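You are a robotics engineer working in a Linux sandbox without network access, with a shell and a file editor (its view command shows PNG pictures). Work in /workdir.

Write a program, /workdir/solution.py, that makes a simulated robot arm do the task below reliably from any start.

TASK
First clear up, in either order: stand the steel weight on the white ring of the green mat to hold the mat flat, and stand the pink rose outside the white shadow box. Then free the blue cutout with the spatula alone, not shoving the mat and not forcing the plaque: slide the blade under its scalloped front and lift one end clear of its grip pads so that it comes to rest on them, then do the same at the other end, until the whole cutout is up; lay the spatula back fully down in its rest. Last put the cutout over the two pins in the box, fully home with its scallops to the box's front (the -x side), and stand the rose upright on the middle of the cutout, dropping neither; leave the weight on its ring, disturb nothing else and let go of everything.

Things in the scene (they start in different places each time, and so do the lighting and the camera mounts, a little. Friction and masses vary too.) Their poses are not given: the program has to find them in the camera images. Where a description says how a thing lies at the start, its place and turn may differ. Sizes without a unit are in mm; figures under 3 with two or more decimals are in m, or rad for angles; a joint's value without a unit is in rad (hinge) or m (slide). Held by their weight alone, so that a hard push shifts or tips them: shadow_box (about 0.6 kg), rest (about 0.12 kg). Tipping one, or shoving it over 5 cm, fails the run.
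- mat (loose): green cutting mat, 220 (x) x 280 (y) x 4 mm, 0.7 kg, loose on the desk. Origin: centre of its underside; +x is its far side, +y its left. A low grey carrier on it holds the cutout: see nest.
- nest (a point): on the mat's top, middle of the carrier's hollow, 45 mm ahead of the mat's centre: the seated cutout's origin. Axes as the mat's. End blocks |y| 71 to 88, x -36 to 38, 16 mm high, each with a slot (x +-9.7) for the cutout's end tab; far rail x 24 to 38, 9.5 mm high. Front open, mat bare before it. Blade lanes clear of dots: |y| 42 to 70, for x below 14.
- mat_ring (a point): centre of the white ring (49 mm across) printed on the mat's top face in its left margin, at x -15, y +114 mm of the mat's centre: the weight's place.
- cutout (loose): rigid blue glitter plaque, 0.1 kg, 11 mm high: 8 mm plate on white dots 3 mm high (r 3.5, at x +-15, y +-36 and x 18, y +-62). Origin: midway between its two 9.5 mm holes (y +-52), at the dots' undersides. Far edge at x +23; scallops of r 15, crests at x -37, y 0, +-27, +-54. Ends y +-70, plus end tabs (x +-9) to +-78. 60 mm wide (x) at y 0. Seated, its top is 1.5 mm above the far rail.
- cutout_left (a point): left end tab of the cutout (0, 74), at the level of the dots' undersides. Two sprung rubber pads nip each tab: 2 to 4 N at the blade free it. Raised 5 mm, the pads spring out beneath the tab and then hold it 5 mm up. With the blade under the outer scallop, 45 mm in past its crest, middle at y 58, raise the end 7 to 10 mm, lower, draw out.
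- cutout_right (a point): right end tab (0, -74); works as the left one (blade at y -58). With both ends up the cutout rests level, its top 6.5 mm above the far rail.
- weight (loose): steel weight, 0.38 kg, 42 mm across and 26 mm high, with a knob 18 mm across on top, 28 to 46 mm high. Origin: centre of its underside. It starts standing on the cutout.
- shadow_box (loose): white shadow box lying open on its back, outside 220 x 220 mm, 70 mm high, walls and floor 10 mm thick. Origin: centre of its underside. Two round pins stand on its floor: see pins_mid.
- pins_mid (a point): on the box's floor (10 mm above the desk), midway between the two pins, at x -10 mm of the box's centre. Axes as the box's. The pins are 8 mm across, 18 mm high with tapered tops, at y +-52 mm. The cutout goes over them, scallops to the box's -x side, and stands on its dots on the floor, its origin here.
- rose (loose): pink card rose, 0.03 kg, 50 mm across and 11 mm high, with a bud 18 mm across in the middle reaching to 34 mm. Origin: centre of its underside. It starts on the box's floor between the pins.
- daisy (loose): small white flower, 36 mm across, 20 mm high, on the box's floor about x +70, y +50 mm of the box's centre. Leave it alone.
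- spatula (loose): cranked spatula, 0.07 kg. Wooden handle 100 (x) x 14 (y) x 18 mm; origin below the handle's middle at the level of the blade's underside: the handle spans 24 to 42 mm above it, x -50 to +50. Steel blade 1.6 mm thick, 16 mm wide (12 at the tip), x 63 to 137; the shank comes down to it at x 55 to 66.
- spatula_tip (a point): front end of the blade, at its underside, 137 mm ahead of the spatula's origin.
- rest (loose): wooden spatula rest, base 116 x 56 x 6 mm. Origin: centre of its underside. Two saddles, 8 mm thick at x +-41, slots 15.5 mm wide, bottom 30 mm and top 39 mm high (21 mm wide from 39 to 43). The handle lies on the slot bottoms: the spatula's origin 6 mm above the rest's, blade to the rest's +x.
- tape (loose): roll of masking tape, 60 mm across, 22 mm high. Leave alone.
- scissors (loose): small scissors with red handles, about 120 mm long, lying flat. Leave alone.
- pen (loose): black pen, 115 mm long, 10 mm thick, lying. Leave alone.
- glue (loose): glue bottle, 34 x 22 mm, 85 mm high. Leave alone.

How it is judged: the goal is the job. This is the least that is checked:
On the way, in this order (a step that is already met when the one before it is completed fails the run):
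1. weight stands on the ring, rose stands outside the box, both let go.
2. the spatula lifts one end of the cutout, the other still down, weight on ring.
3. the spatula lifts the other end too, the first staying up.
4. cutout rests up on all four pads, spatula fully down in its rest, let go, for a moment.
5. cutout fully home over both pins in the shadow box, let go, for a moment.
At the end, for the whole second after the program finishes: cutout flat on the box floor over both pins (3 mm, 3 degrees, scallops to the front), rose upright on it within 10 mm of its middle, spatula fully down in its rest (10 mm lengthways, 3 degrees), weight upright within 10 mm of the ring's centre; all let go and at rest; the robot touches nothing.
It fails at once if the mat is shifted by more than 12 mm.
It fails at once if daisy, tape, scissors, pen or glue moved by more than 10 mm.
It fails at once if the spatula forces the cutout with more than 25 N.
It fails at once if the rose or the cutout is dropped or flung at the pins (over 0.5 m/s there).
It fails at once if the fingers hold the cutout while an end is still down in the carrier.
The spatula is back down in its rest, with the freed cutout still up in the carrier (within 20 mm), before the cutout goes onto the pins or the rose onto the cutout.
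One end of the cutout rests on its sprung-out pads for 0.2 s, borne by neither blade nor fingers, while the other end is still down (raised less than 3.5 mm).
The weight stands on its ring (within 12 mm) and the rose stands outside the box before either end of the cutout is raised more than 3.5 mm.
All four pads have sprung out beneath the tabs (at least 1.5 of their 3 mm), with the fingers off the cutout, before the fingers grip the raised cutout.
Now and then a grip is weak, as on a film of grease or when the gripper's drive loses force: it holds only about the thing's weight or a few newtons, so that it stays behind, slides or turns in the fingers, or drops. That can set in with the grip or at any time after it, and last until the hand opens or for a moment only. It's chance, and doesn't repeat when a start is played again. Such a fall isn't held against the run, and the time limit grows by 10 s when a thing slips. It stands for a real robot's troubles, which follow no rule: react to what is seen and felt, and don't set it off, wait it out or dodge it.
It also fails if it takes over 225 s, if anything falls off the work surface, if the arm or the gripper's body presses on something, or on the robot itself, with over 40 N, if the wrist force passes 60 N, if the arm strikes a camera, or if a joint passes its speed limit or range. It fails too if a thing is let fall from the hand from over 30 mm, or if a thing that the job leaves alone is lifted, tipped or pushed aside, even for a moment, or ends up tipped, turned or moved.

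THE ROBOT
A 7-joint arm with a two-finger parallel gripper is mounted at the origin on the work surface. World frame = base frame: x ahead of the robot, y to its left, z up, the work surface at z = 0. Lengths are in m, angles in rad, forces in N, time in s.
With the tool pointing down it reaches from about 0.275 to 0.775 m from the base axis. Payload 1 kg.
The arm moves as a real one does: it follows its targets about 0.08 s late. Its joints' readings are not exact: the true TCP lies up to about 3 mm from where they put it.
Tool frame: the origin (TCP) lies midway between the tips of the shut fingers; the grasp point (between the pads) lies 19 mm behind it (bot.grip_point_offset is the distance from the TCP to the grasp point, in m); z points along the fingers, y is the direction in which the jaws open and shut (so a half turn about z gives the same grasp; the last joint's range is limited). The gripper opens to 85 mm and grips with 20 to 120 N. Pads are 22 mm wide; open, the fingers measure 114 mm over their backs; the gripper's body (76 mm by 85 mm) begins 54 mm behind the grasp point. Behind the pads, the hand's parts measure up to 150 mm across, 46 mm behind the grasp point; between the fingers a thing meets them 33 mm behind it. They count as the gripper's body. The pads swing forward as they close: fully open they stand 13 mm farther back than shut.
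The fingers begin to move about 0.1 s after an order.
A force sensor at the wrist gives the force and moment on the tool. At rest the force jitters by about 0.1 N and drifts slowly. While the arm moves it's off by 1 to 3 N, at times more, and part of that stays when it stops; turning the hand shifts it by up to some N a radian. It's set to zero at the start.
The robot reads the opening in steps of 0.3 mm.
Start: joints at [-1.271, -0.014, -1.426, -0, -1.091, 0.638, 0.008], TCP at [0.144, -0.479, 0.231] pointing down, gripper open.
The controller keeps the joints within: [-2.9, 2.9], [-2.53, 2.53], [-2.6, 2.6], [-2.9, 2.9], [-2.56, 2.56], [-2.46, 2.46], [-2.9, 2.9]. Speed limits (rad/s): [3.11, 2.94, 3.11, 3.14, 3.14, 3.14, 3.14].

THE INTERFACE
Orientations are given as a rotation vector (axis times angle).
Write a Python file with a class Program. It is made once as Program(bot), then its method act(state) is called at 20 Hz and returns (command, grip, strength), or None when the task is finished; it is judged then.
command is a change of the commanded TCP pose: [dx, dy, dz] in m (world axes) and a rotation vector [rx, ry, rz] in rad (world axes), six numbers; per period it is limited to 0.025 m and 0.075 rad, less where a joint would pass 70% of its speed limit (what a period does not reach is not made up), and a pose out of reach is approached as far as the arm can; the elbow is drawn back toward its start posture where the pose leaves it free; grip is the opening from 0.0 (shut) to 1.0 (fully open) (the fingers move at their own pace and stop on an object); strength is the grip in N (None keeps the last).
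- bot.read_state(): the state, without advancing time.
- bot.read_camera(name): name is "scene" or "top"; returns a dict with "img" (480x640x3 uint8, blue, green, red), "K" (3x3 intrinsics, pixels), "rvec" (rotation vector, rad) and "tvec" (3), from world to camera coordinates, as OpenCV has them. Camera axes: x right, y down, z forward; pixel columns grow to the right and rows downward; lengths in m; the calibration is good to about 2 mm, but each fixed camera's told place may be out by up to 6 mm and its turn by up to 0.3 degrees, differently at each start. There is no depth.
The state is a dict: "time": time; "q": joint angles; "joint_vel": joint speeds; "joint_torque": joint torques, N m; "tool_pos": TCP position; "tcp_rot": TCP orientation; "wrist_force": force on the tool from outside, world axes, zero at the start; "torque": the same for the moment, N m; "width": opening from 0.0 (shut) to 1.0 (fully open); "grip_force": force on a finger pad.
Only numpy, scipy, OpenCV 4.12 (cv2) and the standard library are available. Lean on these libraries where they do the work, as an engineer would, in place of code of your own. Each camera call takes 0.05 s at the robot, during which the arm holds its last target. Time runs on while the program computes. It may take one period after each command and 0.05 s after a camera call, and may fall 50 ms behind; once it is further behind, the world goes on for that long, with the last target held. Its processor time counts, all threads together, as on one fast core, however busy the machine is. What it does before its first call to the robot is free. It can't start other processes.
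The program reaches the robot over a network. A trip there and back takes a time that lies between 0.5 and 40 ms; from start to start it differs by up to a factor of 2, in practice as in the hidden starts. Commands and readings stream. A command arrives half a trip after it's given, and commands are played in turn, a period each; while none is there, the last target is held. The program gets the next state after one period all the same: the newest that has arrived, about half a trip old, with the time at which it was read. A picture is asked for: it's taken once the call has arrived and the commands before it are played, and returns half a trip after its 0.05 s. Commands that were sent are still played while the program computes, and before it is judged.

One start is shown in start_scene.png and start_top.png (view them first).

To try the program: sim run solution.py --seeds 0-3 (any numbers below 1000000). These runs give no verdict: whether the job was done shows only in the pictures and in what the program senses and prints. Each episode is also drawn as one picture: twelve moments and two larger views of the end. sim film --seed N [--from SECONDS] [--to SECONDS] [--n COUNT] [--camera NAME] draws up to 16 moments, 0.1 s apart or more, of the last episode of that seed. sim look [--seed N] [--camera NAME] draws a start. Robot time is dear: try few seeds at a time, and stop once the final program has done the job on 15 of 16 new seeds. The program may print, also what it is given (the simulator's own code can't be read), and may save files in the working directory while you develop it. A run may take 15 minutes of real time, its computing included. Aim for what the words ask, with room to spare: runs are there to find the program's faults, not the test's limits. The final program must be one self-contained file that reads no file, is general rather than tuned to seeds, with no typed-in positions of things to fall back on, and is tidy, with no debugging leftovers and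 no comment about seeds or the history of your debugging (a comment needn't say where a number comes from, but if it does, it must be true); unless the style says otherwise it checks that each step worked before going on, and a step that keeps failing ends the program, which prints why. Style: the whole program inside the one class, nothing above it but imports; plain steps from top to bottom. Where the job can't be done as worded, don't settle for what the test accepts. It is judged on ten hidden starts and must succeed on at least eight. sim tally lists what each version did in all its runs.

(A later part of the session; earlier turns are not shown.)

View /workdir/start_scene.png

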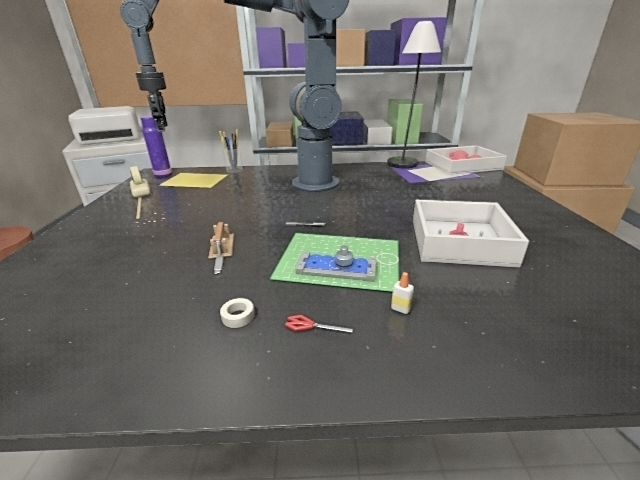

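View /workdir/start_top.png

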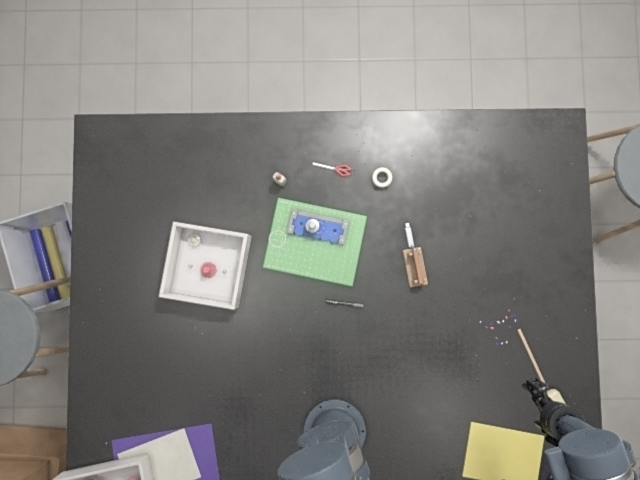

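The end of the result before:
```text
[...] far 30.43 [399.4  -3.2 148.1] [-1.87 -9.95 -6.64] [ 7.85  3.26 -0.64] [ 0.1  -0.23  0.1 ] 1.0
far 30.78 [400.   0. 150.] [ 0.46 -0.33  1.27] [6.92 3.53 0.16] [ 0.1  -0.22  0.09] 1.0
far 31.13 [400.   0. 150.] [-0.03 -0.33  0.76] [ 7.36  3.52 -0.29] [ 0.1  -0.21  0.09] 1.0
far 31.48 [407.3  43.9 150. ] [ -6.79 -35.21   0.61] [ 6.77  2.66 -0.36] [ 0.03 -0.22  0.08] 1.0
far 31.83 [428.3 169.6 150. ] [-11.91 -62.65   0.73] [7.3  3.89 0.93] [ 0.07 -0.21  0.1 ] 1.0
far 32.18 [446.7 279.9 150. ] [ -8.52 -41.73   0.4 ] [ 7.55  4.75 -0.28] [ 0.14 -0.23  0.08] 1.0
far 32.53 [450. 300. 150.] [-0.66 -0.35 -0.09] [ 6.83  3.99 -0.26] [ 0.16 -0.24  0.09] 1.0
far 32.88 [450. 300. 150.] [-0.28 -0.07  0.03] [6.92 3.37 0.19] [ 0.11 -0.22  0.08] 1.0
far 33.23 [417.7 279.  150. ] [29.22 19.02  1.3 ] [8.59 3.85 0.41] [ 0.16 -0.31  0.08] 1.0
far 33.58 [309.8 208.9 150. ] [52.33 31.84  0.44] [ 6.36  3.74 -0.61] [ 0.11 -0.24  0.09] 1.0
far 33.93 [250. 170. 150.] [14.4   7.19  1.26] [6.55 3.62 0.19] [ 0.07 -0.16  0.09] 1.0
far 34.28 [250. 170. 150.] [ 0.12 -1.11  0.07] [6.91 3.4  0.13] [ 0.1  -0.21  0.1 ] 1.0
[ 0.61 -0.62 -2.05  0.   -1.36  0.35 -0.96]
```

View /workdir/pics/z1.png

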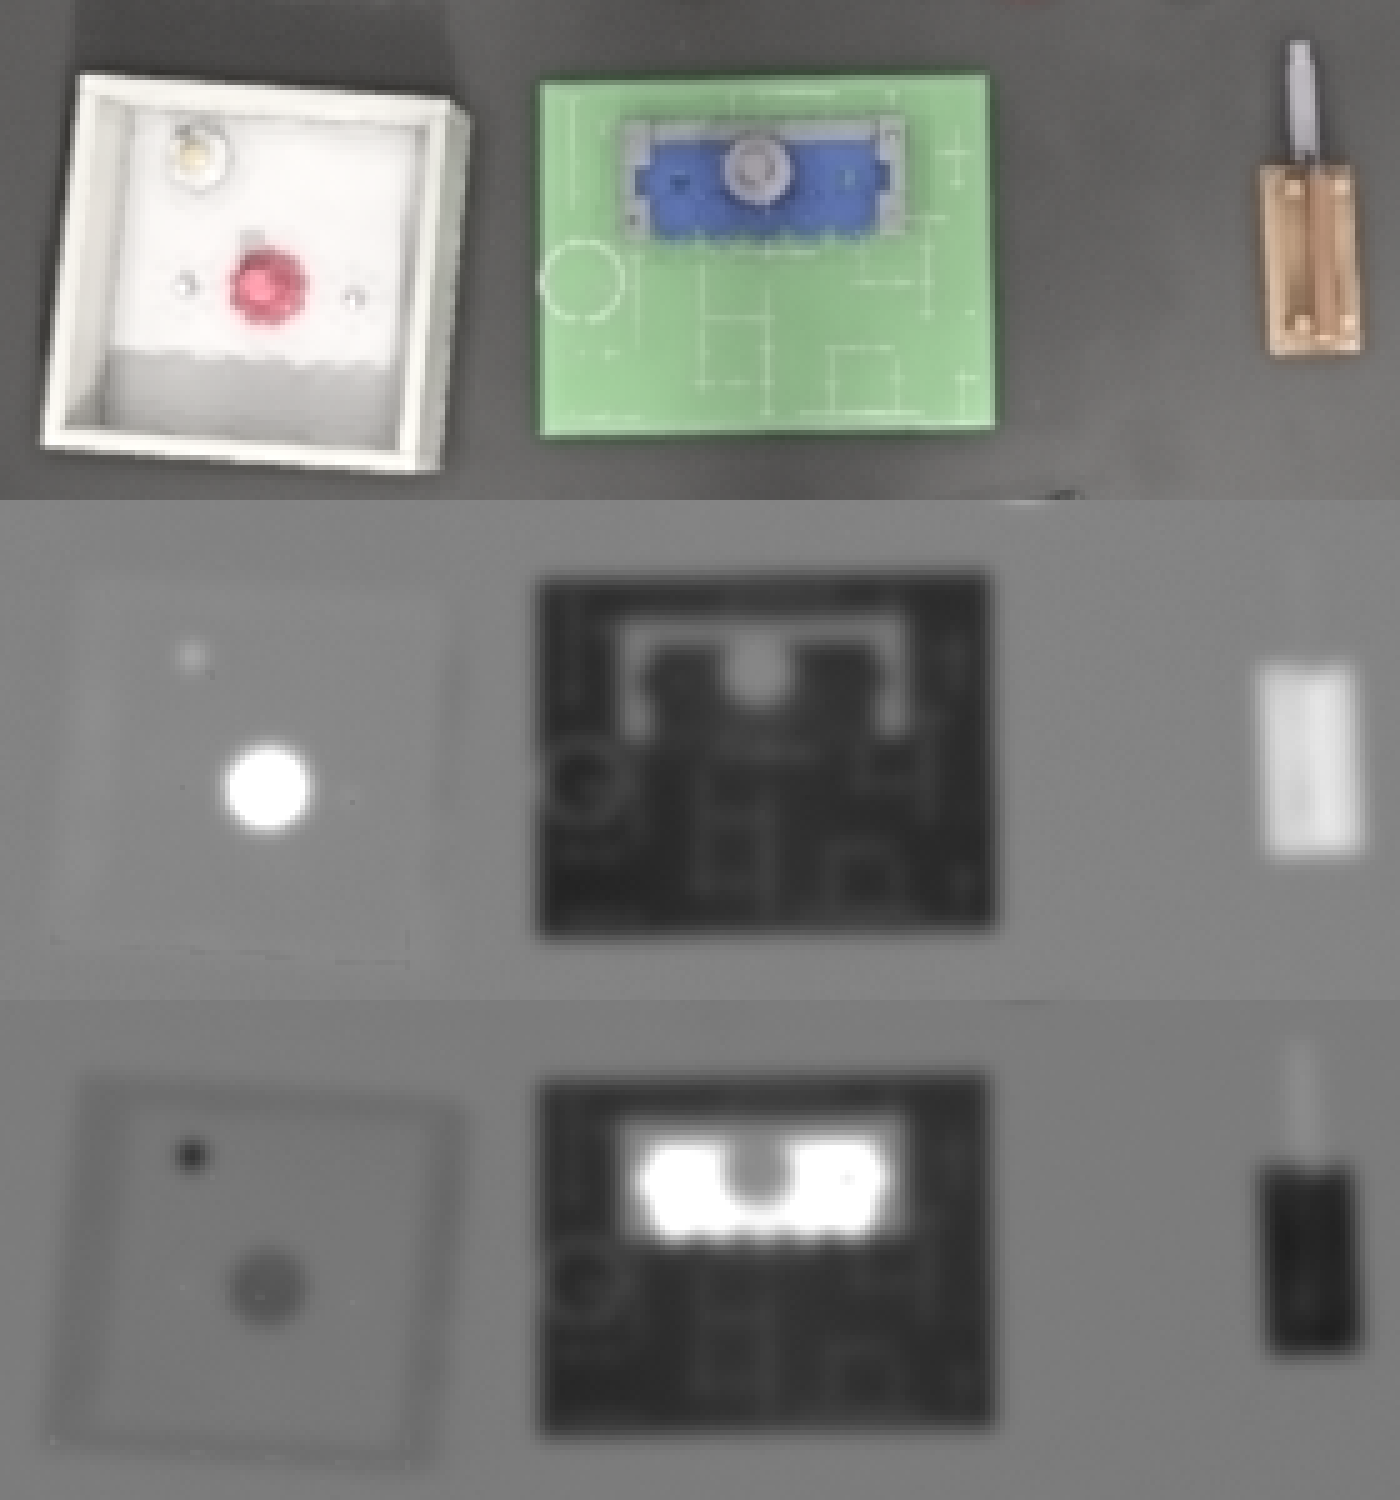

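```bash
cd /workdir; cat > dev/vis.py <<'E'
import pickle,cv2,numpy as np,time
from scipy.ndimage import map_coordinates
from scipy.optimize import minimize
np.set_printoptions(linewidth=200,suppress=True,precision=2)
def view(fr):
    v=dict(fr[0]); img=np.mean([f['img'] for f in fr],0).astype(np.float32); v['img']=img
    b,g,r=cv2.split(img); v['R']=cv2.Rodrigues(v['rvec'])[0]; v['eye']=-v['R'].T@v['tvec']
    v['light']=cv2.cvtColor(img,cv2.COLOR_BGR2GRAY); v['green']=g-(r+b)/2; v['blue']=b-g; v['pink']=r-g; v['wood']=r-b
    return v
def proj(v,P):
    q=(np.asarray(P)@v['R'].T+v['tvec'])@v['K'].T; return q[...,:2]/q[...,2:]
def unproj(v,px,z):
    px=np.atleast_2d(px); d=np.c_[px,np.ones(len(px))]@np.linalg.inv(v['K']).T@v['R']
    return (v['eye']+d*((z-v['eye'][2])/d[:,2:]))[:,:2]
def place(pose,P):
    c,s=np.cos(pose[2]),np.sin(pose[2]); return np.asarray(P)@np.array([[c,s,0],[-s,c,0],[0,0,1]])+[pose[0],pose[1],0]
def block(x0,x1,hy,z0,z1): return np.array([[x,y,z] for x in(x0,x1) for y in(-hy,hy) for z in(z0,z1)])/1e3
def drum(r,z0,z1): return np.array([[r*np.cos(a),r*np.sin(a),z] for a in np.arange(24)*np.pi/12 for z in(z0,z1)])/1e3
def outline(v,pose,solid):
    px=proj(v,place(pose,solid)); idx=cv2.convexHull(px.astype(np.float32),returnPoints=False)[:,0]
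    P=[];N=[]
    for a,b in zip(idx,np.roll(idx,-1)):
        e=px[b]-px[a]; n=int(np.hypot(*e))+1
        P.append(solid[a]+np.outer((np.arange(n)+.5)/n,solid[b]-solid[a])); N+= [[e[1]/n,-e[0]/n]]*n
    return np.vstack(P),np.array(N)
def fit(v,pose,parts,scale=False):
    ed=[]
    for f,s in parts:
        P,N=outline(v,pose,s); w=np.hypot(*N.T); 
        if f+'S' not in v:
            from scipy.ndimage import spline_filter
            v[f+'S']=spline_filter(cv2.GaussianBlur(v[f],(0,0),.6))
        ed.append((v[f+'S'],P,N/w[:,None],w))
    def cost(d):
        c=0
        for F,P,N,w in ed:
            k=1+d[3]/100 if scale else 1
            px=proj(v,place(pose+d[:3]*[.001,.001,.01],P*[k,k,1]))
            a=map_coordinates(F,np.stack([px+.7*N,px-.7*N]).T[::-1],prefilter=False)
            c+=w@(a[:,0]-a[:,1])
        return c
    n=4 if scale else 3
    r=minimize(cost,np.zeros(n),method='Nelder-Mead',options=dict(initial_simplex=np.vstack([np.zeros(n),np.eye(n)*1.5]),xatol=.02,fatol=1e9))
    return pose+r.x[:3]*[.001,.001,.01], (r.x[3] if scale else -r.fun/sum(e[3].sum() for e in ed))
def blobs(v,mask,z):
    out=[]
    for c in cv2.findContours(mask.astype(np.uint8),cv2.RETR_LIST,cv2.CHAIN_APPROX_NONE)[0]:
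        if len(c)<12: continue
        (x,y),(a,b),t=cv2.minAreaRect((unproj(v,c[:,0],z)*1e3).astype(np.float32))
        t=np.radians(t)
        while t>np.pi/4: t-=np.pi/2;a,b=b,a
        if x>200 and np.hypot(x,y)<850: out.append((np.array([x/1e3,y/1e3,t]),a,b))
    return out
def best(bl,a,b): return min(bl,key=lambda q:abs(q[1]-a)+abs(q[2]-b))
def rel(a,b):
    return np.r_[place([0,0,-a[2]],[b[0]-a[0],b[1]-a[1],0])[:2]*1e3,np.degrees(b[2]-a[2])]
f=lambda p:np.r_[p[:2]*1e3,np.degrees(p[2])].round(1)
if __name__=='__main__':
  for i in range(12):
    d=pickle.load(open(f'data/s{i}.pkl','rb')); v=view(d['top']); s=view(d['scene']); t=time.time()
    m0=best(blobs(v,v['green']>15,.004),220,280); M=block(-110,110,140,0,4)
    m,sc=fit(v,m0[0],[('green',M)],1); ml,scl=fit(v,m,[('light',M)],1)
    ms0=best(blobs(s,s['green']>15,.004),220,280); ms,scs=fit(s,ms0[0],[('green',M)],1)
    print(i,'mat',f(m),'scale %.2f %.2f'%(sc,scl),'luma',rel(m,ml),'scene',f(ms-m),round(scs,2))
    th=cv2.morphologyEx(v['light'],cv2.MORPH_GRADIENT,np.ones((3,3)))
    b0=best(sum([blobs(v,v['light']>k,.07) for k in range(110,250,15)],[]),220,220)
    B=block(-110,110,110,0,70);Rm=block(-110,110,110,70,70);In=block(-100,100,100,70,70); v['dark']=-v['light']
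    b,sc=fit(v,b0[0],[('light',B)],1); b2,sc2=fit(v,b,[('light',Rm),('dark',In)],1)
    print('   box',f(b),np.round(b0[1:]),rel(b,b0[0]),round(sc,2),'rim',rel(b,b2),round(sc2,2))
    r0=best(blobs(v,v['pink']>40,.02),50,50); r,sc=fit(v,r0[0],[('pink',drum(24,14,18))],1)
    e0=best(blobs(v,v['wood']>25,.006),116,56); e,sce=fit(v,e0[0],[('wood',block(-58,58,28,0,6))],1)
    k,c=fit(v,e,[('light',block(70,137,8,7,7))])
    print('   rose',rel(b,r)[:2],round(sc,1),'rest',f(e),round(sce,1),'blade',rel(e,k),round(c),'t',round(time.time()-t,2))
E
python3 dev/vis.py
```

```text
0 mat [536.7 -93.3 -19.2] scale 1.24 -0.31 luma [ 0.11  0.2  -0.01] scene [-18.8  -3.7   0.3] 0.92
   box [ 565.2 -407.5   -7.6] [220. 231.] [-1.12  6.96  0.04] 0.35 rim [-0.86  0.29  0.  ] 0.8
   rose [180.91 399.98] -11.2 rest [528.3 271.4  -2.1] -1.0 blade [ 0.79  0.3  -0.68] 64 t 0.24
1 mat [647.5 123.1  14.3] scale 1.14 -0.40 luma [0.03 0.09 0.04] scene [  9.4 -12.9  -0. ] -1.57
   box [399.4 419.4  -1. ] [219. 221.] [-0.82 -0.75 -0.16] 0.94 rim [ 0.05 -0.75 -0.03] 0.83
   rose [-12.17  -1.59] 0.2 rest [ 425.4 -311.9   -6.9] -1.1 blade [ 2.2  -1.66  0.97] 55 t 0.26
2 mat [674.7  13.1   4.2] scale 1.16 -0.02 luma [ 0.13  0.37 -0.02] scene [-7.6  1.3  0.3] -0.84
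   box [ 537.6 -417.2    3. ] [219. 235.] [ 0.37  8.54 -0.01] 1.03 rim [ 0.02  0.03 -0.02] 0.86
   rose [315.66 399.72] -11.9 rest [454.8 390.5  -8.9] 0.2 blade [-5.01 -0.36  0.35] 87 t 0.24
3 mat [572.7 -90.3 -16.8] scale 1.60 0.17 luma [0.16 0.32 0.02] scene [0.4 6.1 0.2] -0.38
   box [612.1 270.   10.5] [220. 220.] [-1.18 -2.27  0.03] -0.83 rim [-1.85 -2.65 -0.03] 0.85
   rose [ 124.62 -294.44] -11.7 rest [ 409.1 -424.6   -6.5] -0.1 blade [ 0.67 -0.3   0.91] 65 t 0.23
4 mat [546.6 113.7   1.7] scale 0.65 -0.55 luma [-0.1  -0.08 -0.06] scene [-7.9  0.7  0.6] 0.65
   box [527.9 416.   -3.3] [219. 220.] [ 0.1  -1.59  0.04] 0.44 rim [ 0.12 -0.35 -0.  ] 0.4
   rose [ 228.39 -447.19] -10.9 rest [ 545.9 -223.     2.5] -1.7 blade [-1.34 -0.07  0.43] 56 t 0.23
5 mat [555.7 120.8   8.7] scale 1.00 -0.44 luma [ 0.18  0.24 -0.03] scene [-2.9 -2.5  0.6] -0.12
   box [ 451.5 -293.1    7.6] [217. 218.] [-0.    1.37 -0.09] 0.41 rim [-0.05  0.15 -0.  ] 0.34
   rose [379.67 238.47] -11.5 rest [450.8 348.8 -12.8] -1.3 blade [-4.37 -0.63  0.13] 71 t 0.22
6 mat [481.4 -70.6   2.5] scale 1.13 -0.30 luma [-0.12  0.13  0.05] scene [0.8 2.3 0.1] -0.16
   box [ 393.9 -424.7    6.7] [203. 219.] [-6.94  1.47  0.22] 0.34 rim [ 0.93  0.64 -0.01] 0.85
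   rose [-12.14  -4.75] -5.8 rest [475.9 380.9  -1.3] -2.3 blade [ 1.42 -0.65 -0.04] 64 t 0.24
7 mat [528.9 -65.9  -2.6] scale 1.27 -0.15 luma [ 0.27 -0.12 -0.01] scene [-6.6  4.3 -0.2] 0.68
   box [489.7 257.3   1.5] [220. 220.] [-0.74 -1.09  0.11] 0.42 rim [ 0.03 -1.16 -0.05] 0.6
   rose [ 285.36 -249.08] -13.1 rest [ 472.  -355.6   13.9] -0.0 blade [-0.53  0.24  0.16] 59 t 0.21
8 mat [495.   53.   -5.4] scale 1.36 0.01 luma [ 0.13 -0.04  0.01] scene [8.5 2.2 0.1] -1.41
   box [606.  369.   -1.9] [219. 220.] [ 0.06 -1.51 -0.02] 0.85 rim [-0.05 -0.22 -0.02] 0.88
   rose [-13.28  -3.76] -6.1 rest [ 481.7 -354.7    4. ] -1.1 blade [0.83 0.91 0.04] 75 t 0.22
9 mat [523.2  45.8  -4.2] scale 1.30 -0.08 luma [0.21 0.02 0.02] scene [-12.8  -0.8   0.4] -0.01
   box [ 526.6 -312.8    6.4] [218. 226.] [0.05 4.48 0.01] 0.58 rim [ 0.06  0.1  -0.03] 0.5
   rose [-8.08 11.37] -7.9 rest [389.1 295.3   6.9] -0.6 blade [-4.1  -0.61  0.15] 85 t 0.22
10 mat [644.8   4.6  -6.2] scale 0.81 -0.56 luma [-0.05  0.11  0.02] scene [-0.7  3.9  0.1] -0.57
   box [613.4 329.3   9.7] [221. 220.] [-2.05 -0.87 -0.05] 0.08 rim [-0.98 -0.97 -0.04] 0.73
   rose [ 134.27 -402.28] -10.9 rest [ 442.2 -252.3   11.3] -1.5 blade [ 0.32 -1.15  0.63] 67 t 0.22
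11 mat [560.4 -46.9 -18.9] scale 1.27 -0.16 luma [ 0.04 -0.03  0.03] scene [ 3.5 -2.2  0.4] -0.49
   box [611.5 341.5   6.7] [219. 220.] [-0.85 -1.42  0.08] 0.17 rim [-1.4  -0.41  0.01] 0.89
   rose [  88.66 -389.52] -12.2 rest [ 428.  -431.9    0.8] -0.1 blade [-1.21 -0.5   1.09] 62 t 0.22
```

```bash
cd /workdir; cat > dev/vis2.py <<'E'
from vis import *
def rect(v,pose,z,x0,x1,hy,k=2.0,key='img'):
    X,Y=np.meshgrid(np.arange(x1,x0,-1/k),np.arange(hy,-hy,-1/k),indexing='ij')
    px=proj(v,place(pose,np.stack([X,Y,X*0+z],-1)/1e3)).astype(np.float32)
    im=cv2.remap(v[key],px[...,0],px[...,1],cv2.INTER_CUBIC).clip(0,255).astype(np.uint8)
    return im,lambda x,y:(int(round((hy-y)*k)),int(round((x1-x)*k)))
A=[];Bq=[];C=[]
for i in range(12):
    d=pickle.load(open(f'data/s{i}.pkl','rb')); v=view(d['top']); v['dark']=-v['light']
    m,_=fit(v,best(blobs(v,v['green']>15,.004),220,280)[0],[('green',block(-110,110,140,0,4))])
    b0=best(sum([blobs(v,v['light']>k,.07) for k in range(110,250,15)],[]),220,220)
    b,_=fit(v,b0[0],[('light',block(-110,110,110,0,70))]); b,_=fit(v,b,[('light',block(-110,110,110,70,70)),('dark',block(-100,100,100,70,70))])
    im,t=rect(v,b,19,-45,25,75,2.5)
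    for y in(-52,52): cv2.circle(im,t(-10,y),20,(0,160,0),1)
    A.append(im)
    e,_=fit(v,best(blobs(v,v['wood']>25,.006),116,56)[0],[('wood',block(-58,58,28,0,6))])
    im,t=rect(v,e,48,-70,150,32,2); cv2.rectangle(im,t(-50,-7),t(50,7),(0,255,0),1)
    im2,t=rect(v,e,6,-70,150,32,2); cv2.rectangle(im2,t(63,-8),t(137,8),(0,255,0),1);cv2.rectangle(im2,t(-58,-28),t(58,28),(0,255,0),1)
    Bq.append(np.vstack([im,im2]))
    im,t=rect(v,m,15,0,90,93.75,2); C.append(im)
g=lambda A:np.vstack([np.hstack(A[i:i+4]) for i in(0,4,8)])
cv2.imwrite('pics/z1.png',np.vstack([g(A),g(C)])); cv2.imwrite('pics/z2.png',np.hstack(Bq))
E
python3 dev/vis2.py
```

View /workdir/pics/z1.png

View /workdir/pics/z2.png

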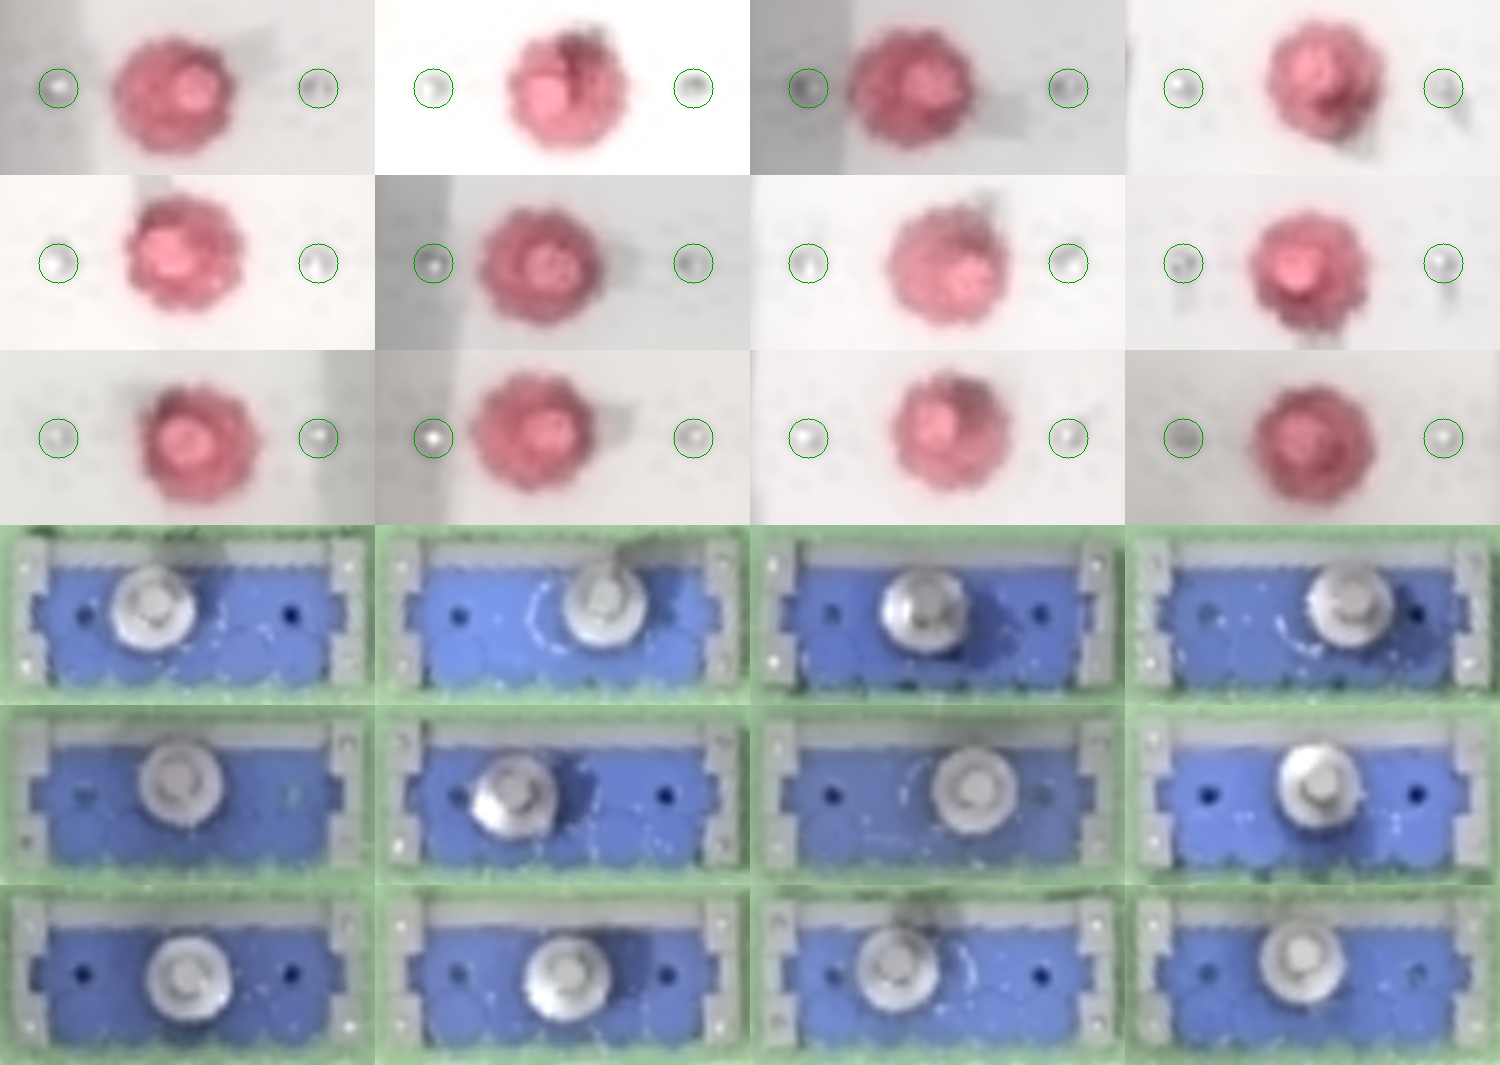

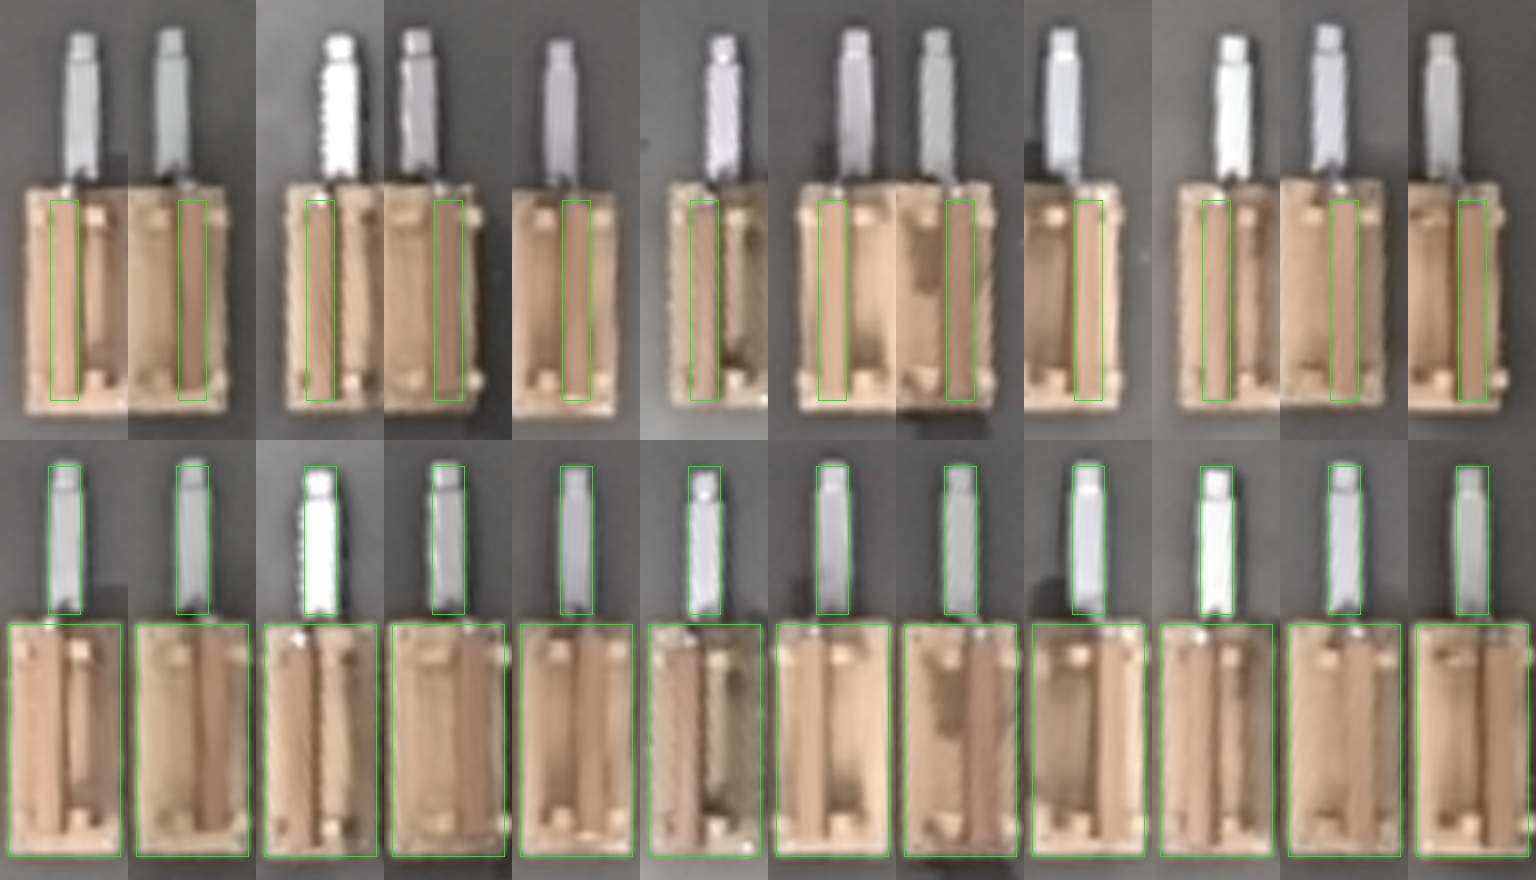

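```bash
cd /workdir; cat > solution.py <<'E'
from collections import deque

import cv2
import numpy as np
from scipy import ndimage
from scipy.optimize import minimize
from scipy.spatial.transform import Rotation


class Program:
    """Frees the cutout with the spatula and mounts it, with the rose, in the shadow box.

    Lengths are in mm. A pose is (x, y, yaw). Every step is a generator that yields one
    command per period; the job itself is in run().
    """

    PERIOD = 0.05
    LAG = 3                  # periods by which the arm's readings trail its targets
    STROKE = 85.0
    TRAVEL_Z = 125.0
    CARRY_Z = 95.0
    INNER_REACH = 300.0
    MAT_TOP, BOX_FLOOR, CUTOUT_HEIGHT = 4.0, 10.0, 11.0
    NEST, RING, PINS = (45, 0), (-15, 114), (-10, 0)
    ROSE_HOLD, WEIGHT_HOLD = 16.0, 31.0
    HANDLE_X, HANDLE_Z = 16.0, 16.0
    LANE = 57.0
    BLADE_DIP = np.radians(0.6)

    def __init__(self, bot):
        self.bot = bot
        self.state = bot.read_state()
        self.aim = self.tcp()
        self.aim_rot = Rotation.from_rotvec(self.state["tcp_rot"])
        self.sent, self.sent_rot = self.aim.copy(), self.aim_rot
        self.aims = deque([self.aim] * (self.LAG + 1), maxlen=self.LAG + 1)
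        self.forces = deque(maxlen=8)
        self.trim = np.zeros(3)
        self.opening, self.strength = self.STROKE, 20.0
        self.held_width = None
        self.marks = []
        self.correction = np.eye(4)
        self.steps = self.run()

    def act(self, state):
        self.state = state
        self.forces.append(state["wrist_force"])
        try:
            return next(self.steps, None)
        except RuntimeError as reason:
            print(f"Stopped at {state['time']:.0f} s: {reason}")
            return None

    def note(self, *a):
        pass

    # ---------------------------------------------------------------- the job

    def run(self):
        view = self.picture("top")
        self.survey(view)
        self.across = np.copysign(np.pi / 2, self.box[1])
        self.parking = self.find_free_spot(view)
        self.rose = self.find_rose(view, self.at(self.box, *self.PINS))
        self.note('survey', self.mat, self.box, self.rest, self.parking, self.rose)
        yield from self.attempt("calibrate", self.calibrate_in_box)
        yield from self.attempt("stand the rose outside the box", self.park_rose)
        yield from self.attempt("stand the weight on its ring", self.move_weight)
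        yield from self.attempt("free the cutout", self.free_cutout)
        yield from self.attempt("put the cutout over the pins", self.mount_cutout)
        yield from self.attempt("stand the rose on the cutout", self.mount_rose)
        print(f"Done after {self.state['time']:.0f} s.")

    def attempt(self, what, step, tries=1):
        for _ in range(tries):
            try:
                return (yield from step())
            except RuntimeError as reason:
                print(f"At {self.state['time']:.0f} s, trying to {what}: {reason}")
        raise RuntimeError(f"could not {what}")

    def calibrate_in_box(self):
        yaw = self.box[2]
        yield from self.reach(self.rose, self.BOX_FLOOR + 22, yaw + self.across, 58)
        yield from self.open(20)
        yield from self.open(58)
        spot = yield from self.centre(yaw, yaw + self.across)
        view = yield from self.look()
        self.rose = self.find_rose(view, spot)
        self.calibrate(spot, self.rose)
        self.rose = spot

    def park_rose(self):
        yaw = self.box[2] + self.across
        yield from self.reach(self.rose, self.BOX_FLOOR + self.ROSE_HOLD, yaw, 40)
        yield from self.grip(18, 25)
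        yield from self.travel(self.parking, yaw, self.CARRY_Z + self.ROSE_HOLD)
        yield from self.set_down(self.ROSE_HOLD)
        yield from self.open(40)
        yield from self.move(self.aim + [0, 0, 3])
        spot = yield from self.centre(yaw - self.across, yaw)
        view = yield from self.look()
        self.rose = self.find_rose(view, spot)
        self.calibrate(spot, self.rose)
        self.rose = spot

    def move_weight(self):
        view = yield from self.look(0.0)
        self.survey(view)
        weight = self.find_weight(view)
        self.note('weight', weight, self.mat, self.box, self.rest)
        yaw = self.mat[2] + self.across
        z = self.MAT_TOP + self.CUTOUT_HEIGHT + self.WEIGHT_HOLD
        yield from self.reach(weight, z, yaw, 42)
        yield from self.grip(18, 60)
        yield from self.move([*weight, z + 10], speed=40)
        yield from self.move([*self.at(self.mat, -20, self.within(self.mat, weight)[1]), z + 6], speed=80)
        ring = self.at(self.mat, *self.RING)
        yield from self.move([*ring, z], speed=100)
        yield from self.set_down(self.MAT_TOP + self.WEIGHT_HOLD)
        yield from self.open(42)
        view = yield from self.look(0.0)
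        self.note('weight off', self.find_weight(view) - ring)

    def free_cutout(self):
        view = self.picture("top")
        self.survey(view)
        self.picture("scene")
        spatula = self.find_spatula(view)
        yield from self.reach(self.at(spatula, self.HANDLE_X, 0), 6 + self.HANDLE_Z, spatula[2], 36)
        yield from self.grip(14, 110)
        home = self.tcp()
        yield from self.move(self.aim + [0, 0, 16], speed=15)
        yield from self.move(self.aim + [0, 0, 44])
        for side in (1, -1):
            yield from self.lift_end(side)
            self.picture("scene")
        yield from self.travel(home[:2], spatula[2], home[2] + 60)
        yield from self.move(home + [0, 0, 24])
        yield from self.touch(home[2] - 4, speed=8, limit=2)
        self.note('rest', self.tcp() - home)
        yield from self.open(36)
        view = yield from self.look(0.0)
        old = self.rest
        self.survey(view)
        self.note('rest moved', self.rest - old, self.find_spatula(view) - spatula)

    def lift_end(self, side):
        def hand(tip_x):
            return self.at(self.mat, self.NEST[0] + tip_x - 137 + self.HANDLE_X, side * self.LANE)
        level = self.MAT_TOP + self.HANDLE_Z + 1
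        yield from self.move([*hand(-62), self.aim[2]], self.mat[2], dip=self.BLADE_DIP)
        yield from self.move([*hand(-62), level + 8])
        if not (yield from self.touch(level - 5, speed=4, limit=0.9)):
            raise RuntimeError("the blade did not meet the mat")
        self.note('blade touch', self.tcp()[2] - level)
        level = self.tcp()[2] + 0.5
        yield from self.move([*hand(-62), level])
        yield from self.move([*hand(7), level], speed=20)
        self.note('in')
        yield from self.move([*hand(7), level + 9], speed=5)
        yield from self.wait(0.4)
        self.note('up')
        yield from self.move([*hand(7), level + 1.5], speed=8)
        yield from self.wait(0.4)
        self.note('down')
        yield from self.move([*hand(-62), level + 2], speed=50)
        yield from self.move([*hand(-62), level + 12])

    def mount_cutout(self):
        yaw = self.mat[2] + self.across
        spot = self.at(self.mat, self.NEST[0] - 7, 0)
        rail = self.MAT_TOP + 9.5
        yield from self.reach(spot, rail - 8.4 + 5, yaw, 72)
        yield from self.touch(rail - 8.4 - 5, speed=3, limit=1.5)
        self.note('rail', self.tcp()[2] + 8.4 - rail)
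        yield from self.move([*spot, self.tcp()[2] + 4.2])
        yield from self.settle()
        yield from self.grip(60, 60)
        home = self.tcp()[2] + 1
        off = self.within(self.mat, self.tcp()[:2])[1]
        yield from self.move(self.aim + [0, 0, 14], speed=15)
        spot = self.at(self.box, self.PINS[0] - 7, off)
        yield from self.travel(spot, self.box[2] + self.across, self.CARRY_Z + 5)
        self.picture("scene"); self.picture("top")
        yield from self.move([*spot, home + 26])
        yield from self.touch(home - 4, speed=5, limit=4)
        self.note('pins', self.tcp() - [*spot, home])
        if self.tcp()[2] > home + 3:
            raise RuntimeError("blocked")
        yield from self.open(72)
        yield from self.look()

    def mount_rose(self):
        yaw = self.box[2] + self.across
        yield from self.reach(self.rose, self.ROSE_HOLD, yaw, 40)
        yield from self.grip(18, 25)
        spot = self.at(self.box, self.PINS[0] - 2, 0)
        yield from self.travel(spot, yaw, self.CARRY_Z + self.ROSE_HOLD)
        yield from self.set_down(self.BOX_FLOOR + self.CUTOUT_HEIGHT + self.ROSE_HOLD)
        yield from self.open(40)
        view = yield from self.look()
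        self.note('rose off', self.find_rose(view, spot) - spot)

    # ---------------------------------------------------------------- handling

    def reach(self, spot, z, yaw, opening):
        self.opening = opening
        yield from self.travel(spot, yaw, self.TRAVEL_Z)
        yield from self.move([*spot, z], speed=100)
        yield from self.settle()

    def centre(self, *yaws):
        axes, places = [], []
        for yaw in yaws:
            yield from self.move(self.aim, yaw)
            yield from self.grip(18, 20)
            axes.append([-np.sin(yaw), np.cos(yaw)])
            places.append(self.tcp()[:2] @ axes[-1])
            yield from self.open(40)
        return np.linalg.solve(axes, places)

    def set_down(self, z):
        yield from self.move([*self.aim[:2], z + 8], speed=100)
        if not (yield from self.touch(z - 6, speed=5, limit=1.5)):
            raise RuntimeError("felt nothing when setting it down")
        self.note('set down', self.tcp()[2] - z)

    def grip(self, width, strength):
        self.opening, self.strength = 0.0, strength
        yield from self.wait_for_fingers()
        self.note('grip', self.width(), self.state['grip_force'], self.tcp() - self.aim)
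        if abs(self.width() - width) > 3:
            raise RuntimeError(f"the fingers closed to {self.width():.0f} mm, not {width} mm")
        self.held_width = self.width()

    def open(self, opening):
        self.opening, self.held_width = opening, None
        yield from self.wait_for_fingers()

    def wait_for_fingers(self):
        widths = []
        while len(widths) < 7 or (np.ptp(widths[-4:]) > 0.4 and len(widths) < 50):
            yield from self.tick(steer=False)
            widths.append(self.width())

    def look(self, bearing=None):
        if bearing is None:
            bearing = np.arctan2(self.aim[1], self.aim[0])
        yield from self.travel(self.at((0, 0, bearing), self.INNER_REACH, 0), None, self.TRAVEL_Z)
        yield from self.wait(0.1)
        return self.picture("top")

    # ---------------------------------------------------------------- motion

    def tcp(self):
        return 1000 * self.state["tool_pos"]

    def width(self):
        return self.STROKE * self.state["width"]

    def force(self, count):
        return np.mean(list(self.forces)[-count:], axis=0)

    def tick(self, steer=True):
        if steer and np.linalg.norm(self.aim - self.aims[0]) < 8:
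            self.trim = np.clip(self.trim + 0.12 * np.clip(self.aims[1] - self.tcp(), -1.5, 1.5), -3, 3)
        self.aims.append(self.aim)
        target = self.aim + self.trim
        command = np.r_[(target - self.sent) / 1000, (self.aim_rot * self.sent_rot.inv()).as_rotvec()]
        self.sent, self.sent_rot = target, self.aim_rot
        yield command, self.opening / self.STROKE, self.strength
        if self.held_width is not None and self.width() < self.held_width - 5:
            self.held_width = None
            raise RuntimeError("it slipped out of the fingers")

    def wait(self, seconds):
        for _ in range(round(seconds / self.PERIOD)):
            yield from self.tick(steer=False)

    def settle(self):
        for _ in range(30):
            yield from self.tick()
            if np.abs(self.aim - self.tcp()).max() < 0.3:
                return

    def move(self, goal, yaw=None, speed=200.0, dip=0.0):
        start, start_rot = self.aim, self.aim_rot
        shift, turn = np.asarray(goal) - start, np.zeros(3)
        if yaw is not None:
            turn = (Rotation.from_euler("xyz", [np.pi, dip, yaw]) * start_rot.inv()).as_rotvec()
        length, angle = np.linalg.norm(shift), np.linalg.norm(turn)
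        duration = max(length / speed, np.sqrt(length / 160), angle / 0.9, np.sqrt(angle))
        for phase in np.linspace(0, np.pi, int(duration / self.PERIOD) + 2)[1:]:
            share = (1 - np.cos(phase)) / 2
            self.aim = start + share * shift
            self.aim[:2] *= max(1, (self.INNER_REACH - 10) / np.hypot(*self.aim[:2]))
            self.aim_rot = Rotation.from_rotvec(share * turn) * start_rot
            yield from self.tick()

    def travel(self, spot, yaw, z):
        if self.aim[2] < z:
            yield from self.move([*self.aim[:2], z])
        yield from self.move([*spot, z], yaw)

    def touch(self, lowest, speed, limit):
        yield from self.wait(0.5)
        rest = self.force(6)
        while self.aim[2] > lowest:
            self.aim = self.aim - [0, 0, speed * self.PERIOD]
            yield from self.tick()
            if self.force(1)[2] - rest[2] > limit:
                self.aim = np.r_[self.aim[:2], self.tcp()[2]]
                yield from self.wait(0.2)
                self.note('touch', self.force(3) - rest)
                return True
        return False

    # ---------------------------------------------------------------- finding things

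    def survey(self, view):
        mat = self.find_blob(view, [view["green"] > 15], self.MAT_TOP, (220, 280), "mat")
        self.mat = self.fit(view, mat, ("green", self.block(-110, 110, 140, 0, 4)))
        masks = [view["light"] > level for level in range(110, 250, 15)]
        box = self.find_blob(view, masks, 70, (220, 220), "box")
        box = self.fit(view, box, ("light", self.block(-110, 110, 110, 0, 70)))
        self.box = self.fit(view, box, ("light", self.block(-111, 111, 111, 70, 70)),
                            ("dark", self.block(-100.5, 100.5, 100.5, 70, 70)))
        rest = self.find_blob(view, [view["wood"] > 25], 6, (116, 56), "rest")
        self.rest = self.fit(view, rest, ("wood", self.block(-58, 58, 28, 0, 6)))

    def find_rose(self, view, near):
        z = self.BOX_FLOOR if np.abs(self.within(self.box, near)).max() < 100 else 0
        pink, spots = self.plan(view, "pink", (*near, 0), z + 5, (-50, 50), (-50, 50))
        spot = spots.reshape(-1, 2)[cv2.GaussianBlur(pink, (0, 0), 6).argmax()]
        return self.fit(view, np.r_[spot, 0], ("pink", self.drum(23, z + 5, z + 5)))[:2]

    def find_weight(self, view):
        grey, spots = self.plan(view, "grey", self.mat, 35, (-110, 110), (-140, 140))
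        disc = cv2.getStructuringElement(cv2.MORPH_ELLIPSE, (19, 19)).astype(np.float32)
        spot = spots[10:-10, 10:-10].reshape(-1, 2)[cv2.filter2D(grey, -1, disc)[10:-10, 10:-10].argmax()]
        z = self.MAT_TOP + self.CUTOUT_HEIGHT * (self.within(self.mat, spot)[0] > 10)
        return self.fit(view, np.r_[spot, 0], ("grey", self.drum(21, z + 20, z + 26)))[:2]

    def find_spatula(self, view):
        light, spots = self.plan(view, "light", self.rest, 7, (120, 155), (-4, 4), 0.5)
        tip = spots[np.gradient(ndimage.gaussian_filter1d(light.mean(axis=1), 3)).argmin(), 0]
        return np.r_[self.at(self.rest, self.within(self.rest, tip)[0] - 137.5, 0), self.rest[2]]

    def find_free_spot(self, view):
        light, spots = self.plan(view, "light", (0, 0, 0), 0, (200, 760), (-500, 500), 4)
        busy = np.abs(light - cv2.medianBlur(light.clip(0, 255).astype(np.uint8), 15)) > 14
        labels, _ = ndimage.label(busy, np.ones((3, 3)))
        busy &= np.bincount(labels.ravel())[labels] > 8
        for pose, x, half in ((self.mat, 0, (110, 140)), (self.box, 0, (140, 140)), (self.rest, 40, (110, 50))):
            busy |= (np.abs(self.within(pose, spots) - [x, 0]) < half).all(axis=-1)
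        room = 4 * ndimage.distance_transform_edt(~busy)
        reach = np.linalg.norm(spots, axis=-1)
        wish = self.at(self.mat, 0, -np.sign(self.box[1]) * 200)
        score = 20 * np.minimum(room, 60) - np.linalg.norm(spots - wish, axis=-1)
        score[(reach < 400) | (reach > 700)] = -np.inf
        return spots.reshape(-1, 2)[score.argmax()]

    def calibrate(self, felt, seen):
        told = (self.correction @ [*seen, 0, 1])[:2]
        self.marks.append((complex(*felt), complex(*(told - felt))))
        places, errors = np.transpose(self.marks)
        arms = places - places.mean()
        gain = np.vdot(arms, errors) / (np.vdot(arms, arms) + 80 ** 2)
        shift = errors.mean() - gain * places.mean()
        self.correction[:2] = [[1 + gain.real, -gain.imag, 0, shift.real],
                               [gain.imag, 1 + gain.real, 0, shift.imag]]
        self.note('cal', felt, told - felt, np.round(gain, 4))

    # ---------------------------------------------------------------- pictures and geometry

    def picture(self, camera):
        shots = [self.bot.read_camera(camera) for _ in range(3)]
        return self.prepare(shots, camera)

    def prepare(self, shots, camera):
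        image = np.mean([shot["img"] for shot in shots], axis=0, dtype=np.float32)
        blue, green, red = cv2.split(image)
        light = cv2.cvtColor(image, cv2.COLOR_BGR2GRAY)
        lens = shots[0]["K"] @ np.c_[cv2.Rodrigues(shots[0]["rvec"])[0], 1000 * shots[0]["tvec"]]
        return {"lens": lens @ self.correction if camera == "top" else lens, "img": image,
                "light": light, "dark": -light, "grey": -np.ptp(image, axis=2),
                "green": green - (red + blue) / 2, "blue": blue - green,
                "pink": red - green, "wood": red - blue}

    def project(self, view, spots, z):
        lens = view["lens"]
        rays = spots @ lens[:, :2].T + np.multiply.outer(z, lens[:, 2]) + lens[:, 3]
        return rays[..., :2] / rays[..., 2:]

    def plan(self, view, channel, pose, z, xs, ys, cell=2.0):
        grid = np.meshgrid(*(np.arange(a, b + cell / 2, cell) for a, b in (xs, ys)), indexing="ij")
        spots = self.at(pose, *grid)
        pixels = self.project(view, spots, z).astype(np.float32)
        return cv2.remap(view[channel], pixels, None, cv2.INTER_CUBIC), spots

    def find_blob(self, view, masks, z, size, name):
        lens = view["lens"]
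        to_plane = np.linalg.inv(np.c_[lens[:, :2], lens[:, 2] * z + lens[:, 3]])
        best, least = None, 0.2 * sum(size)
        for mask in masks:
            for contour in cv2.findContours(mask.astype(np.uint8), cv2.RETR_LIST, cv2.CHAIN_APPROX_SIMPLE)[0]:
                centre, sides, angle = cv2.minAreaRect(cv2.perspectiveTransform(contour.astype(np.float32), to_plane))
                if angle > 45:
                    sides, angle = sides[::-1], angle - 90
                misfit = np.abs(np.subtract(sides, size)).sum()
                if misfit < least and centre[0] > 200 and np.hypot(*centre) < 850:
                    best, least = np.r_[centre, np.radians(angle)], misfit
        if best is None:
            raise RuntimeError(f"cannot see the {name}")
        return best

    def fit(self, view, pose, *parts):
        edges = []
        for channel, solid in parts:
            pixels = self.project(view, self.at(pose, *solid.T[:2]), solid[:, 2])
            hull = cv2.convexHull(pixels.astype(np.float32), returnPoints=False)[:, 0]
            points, normals = [], []
            for a, b in zip(hull, np.roll(hull, -1)):
                du, dv = pixels[b] - pixels[a]
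                count = int(np.hypot(du, dv)) + 1
                points.extend(np.linspace(solid[a], solid[b], 2 * count + 1)[1::2])
                normals.extend([(dv / count, -du / count)] * count)
            lengths = np.linalg.norm(normals, axis=1)
            spline = ndimage.spline_filter(cv2.GaussianBlur(view[channel], (0, 0), 0.6))
            edges.append((spline, np.array(points), 0.7 * np.array(normals) / lengths[:, None], lengths))

        def cost(trial):
            total = 0.0
            for spline, points, normals, lengths in edges:
                pixels = self.project(view, self.at(trial, *points.T[:2]), points[:, 2])
                sides = np.stack([pixels + normals, pixels - normals]).T[::-1]
                total += lengths @ ndimage.map_coordinates(spline, sides, prefilter=False) @ [1, -1]
            return total

        options = {"initial_simplex": pose + np.eye(4, 3, -1) * [2, 2, 0.02], "xatol": 0.02, "fatol": np.inf}
        return minimize(cost, pose, method="Nelder-Mead", options=options).x

    @staticmethod
    def at(pose, x, y):
        cos, sin = np.cos(pose[2]), np.sin(pose[2])
        return np.stack([pose[0] + cos * x - sin * y, pose[1] + sin * x + cos * y], axis=-1)

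    @staticmethod
    def within(pose, spots):
        cos, sin = np.cos(pose[2]), np.sin(pose[2])
        return (spots - pose[:2]) @ np.array([[cos, -sin], [sin, cos]])

    @staticmethod
    def block(x0, x1, half_width, z0, z1):
        return np.array([(x, y, z) for x in (x0, x1) for y in (-half_width, half_width) for z in (z0, z1)], float)

    @staticmethod
    def drum(radius, z0, z1):
        angles = np.linspace(0, 2 * np.pi, 48, endpoint=False)
        return np.array([(radius * np.cos(a), radius * np.sin(a), z) for a in angles for z in (z0, z1)])
E
cat > dev/wrap.py <<'E'

import pickle
_Base = Program
class Program(_Base):
    def __init__(s, bot):
        s.L=[]; s.P=[]; s.N=[]; s.tag=None
        np.set_printoptions(precision=2,suppress=True,linewidth=200)
        super().__init__(bot)
    def note(s,*a):
        print('%.1f'%s.state['time'],*[round(float(x),2) if isinstance(x,float) else x for x in a]); s.N.append((s.state['time'],a))
    def picture(s,cam):
        real=s.bot; shots=[]
        class B:
            def read_camera(_,c):
                shots.append(real.read_camera(c)); return shots[-1]
        s.bot=B(); v=super().picture(cam); s.bot=real
        if s.tag is None: s.tag='%06d'%(int(abs(shots[0]['tvec'].sum())*1e9)%10**6); print('TAG',s.tag)
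        s.P.append((s.state['time'],cam,shots,s.correction.copy(),{k:getattr(s,k,None) for k in('mat','box','rest')},s.state))
        return v
    def act(s,st):
        try: r=super().act(st)
        except Exception:
            import traceback; print(traceback.format_exc()); r=None
        s.L.append((st,s.aim.copy(),s.trim.copy(),s.held_width))
        if r is None: pickle.dump((s.L,s.P,s.N),open('data/r_%s.pkl'%s.tag,'wb'))
        return r
E
cat > dev/go.sh <<'E'
#!/bin/bash
# usage: go.sh seeds [extra.py]
cd /workdir; cat solution.py dev/wrap.py $2 > dev/logged.py
sim run dev/logged.py --seeds $1 > /tmp/o.txt 2>&1
awk '/^seed [0-9]+:/{s=$2; sub(":","",s)} /TAG/{print "mv data/r_"$2".pkl data/r"s".pkl"}' /tmp/o.txt | sh
cat /tmp/o.txt >> data/all.log; grep -v -e TAG -e printed: /tmp/o.txt | sed 's/(forces smoothed.*limit)//'
E
cat > dev/tr.py <<'E'
import pickle,sys,numpy as np
np.set_printoptions(linewidth=200,suppress=True,precision=2,floatmode='fixed',sign=' ')
L,P,N=pickle.load(open(f'/workdir/data/r{sys.argv[1]}.pkl','rb'));a,b=map(float,sys.argv[2:4]);k=int(sys.argv[4]) if len(sys.argv)>4 else 2
for i,(s,aim,trim,h) in enumerate(L):
    if a<=s['time']<=b and i%k==0: print('%.2f'%s['time'],s['tool_pos']*1e3,'e',s['tool_pos']*1e3-L[i-3][1],'F',s['wrist_force'],'T',s['torque'],'w %.1f g %.0f'%(s['width']*85,s['grip_force']))
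E
chmod +x dev/go.sh; time dev/go.sh 0
```

```text
seed 0: ran (100.94 s, 0.29 s of it while the program computed)
  peaks : {'wrist_N': 22.08, 'joint_speed': 0.43}
    0.0 survey [536.65 -93.32  -0.34] [ 564.33 -406.99   -0.13] [528.42 271.37  -0.04] [608. 100.] [ 551.54 -400.8 ]
    8.4 grip 16.74 20.48 [-2.12  0.36 -1.7 ]
    11.1 grip 16.74 19.67 [ 2.25  1.72 -1.04]
    14.5 cal [ 553.52 -401.  ] [3.21 2.51] 0j
    19.6 grip 16.74 24.48 [-0.5   0.33 -0.04]
    26.2 touch [-2.25 -0.29  8.98]
    26.2 set down -0.84
    29.1 grip 17.01 19.86 [-1.59 -1.22  0.78]
    31.8 grip 17.01 19.73 [ 1.67  2.51 -0.84]
    34.8 cal [609.12  98.42] [5.07 2.51] (0.0004-0.0035j)
    35.7 weight [580.11 -92.97] [532.41 -96.02  -0.33] [ 561.1  -409.41   -0.13] [522.91 268.44  -0.03]
    40.3 grip 15.94 58.57 [-1.31  0.22 -0.3 ]
    45.1 touch [-0.71 -1.65  6.08]
    45.1 set down -0.45
    47.8 weight off [ 0.55 -0.67]
    52.3 grip 12.22 107.25 [ 0.06 -0.06 -0.1 ]
    59.0 touch [-0.34  0.76  1.59]
    59.0 blade touch -1.2
    62.5 in
    64.8 up
    66.1 down
    72.1 touch [-0.04 -0.28  1.68]
    72.1 blade touch -1.39
    75.7 in
    77.9 up
    79.3 down
    87.4 touch [-0.19  0.24 18.57]
    87.4 rest [2.1  1.9  8.35]
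    90.6 rest moved [ 0.13 -0.53 -0.  ] [-17.86   0.08  -0.  ]
    97.5 touch [-4.73  0.49 21.64]
    97.5 rail 1.66
    99.5 grip 56.34 62.33 [1.13 0.57 2.38]
    At 100 s, trying to put the cutout over the pins: the fingers closed to 56 mm, not 60 mm
    Stopped at 100 s: could not put the cutout over the pins
seed 0 drawn, picture: /workdir/pics/film_14_0.png
1 run

real	4m23.509s
user	0m0.083s
sys	0m0.054s
```

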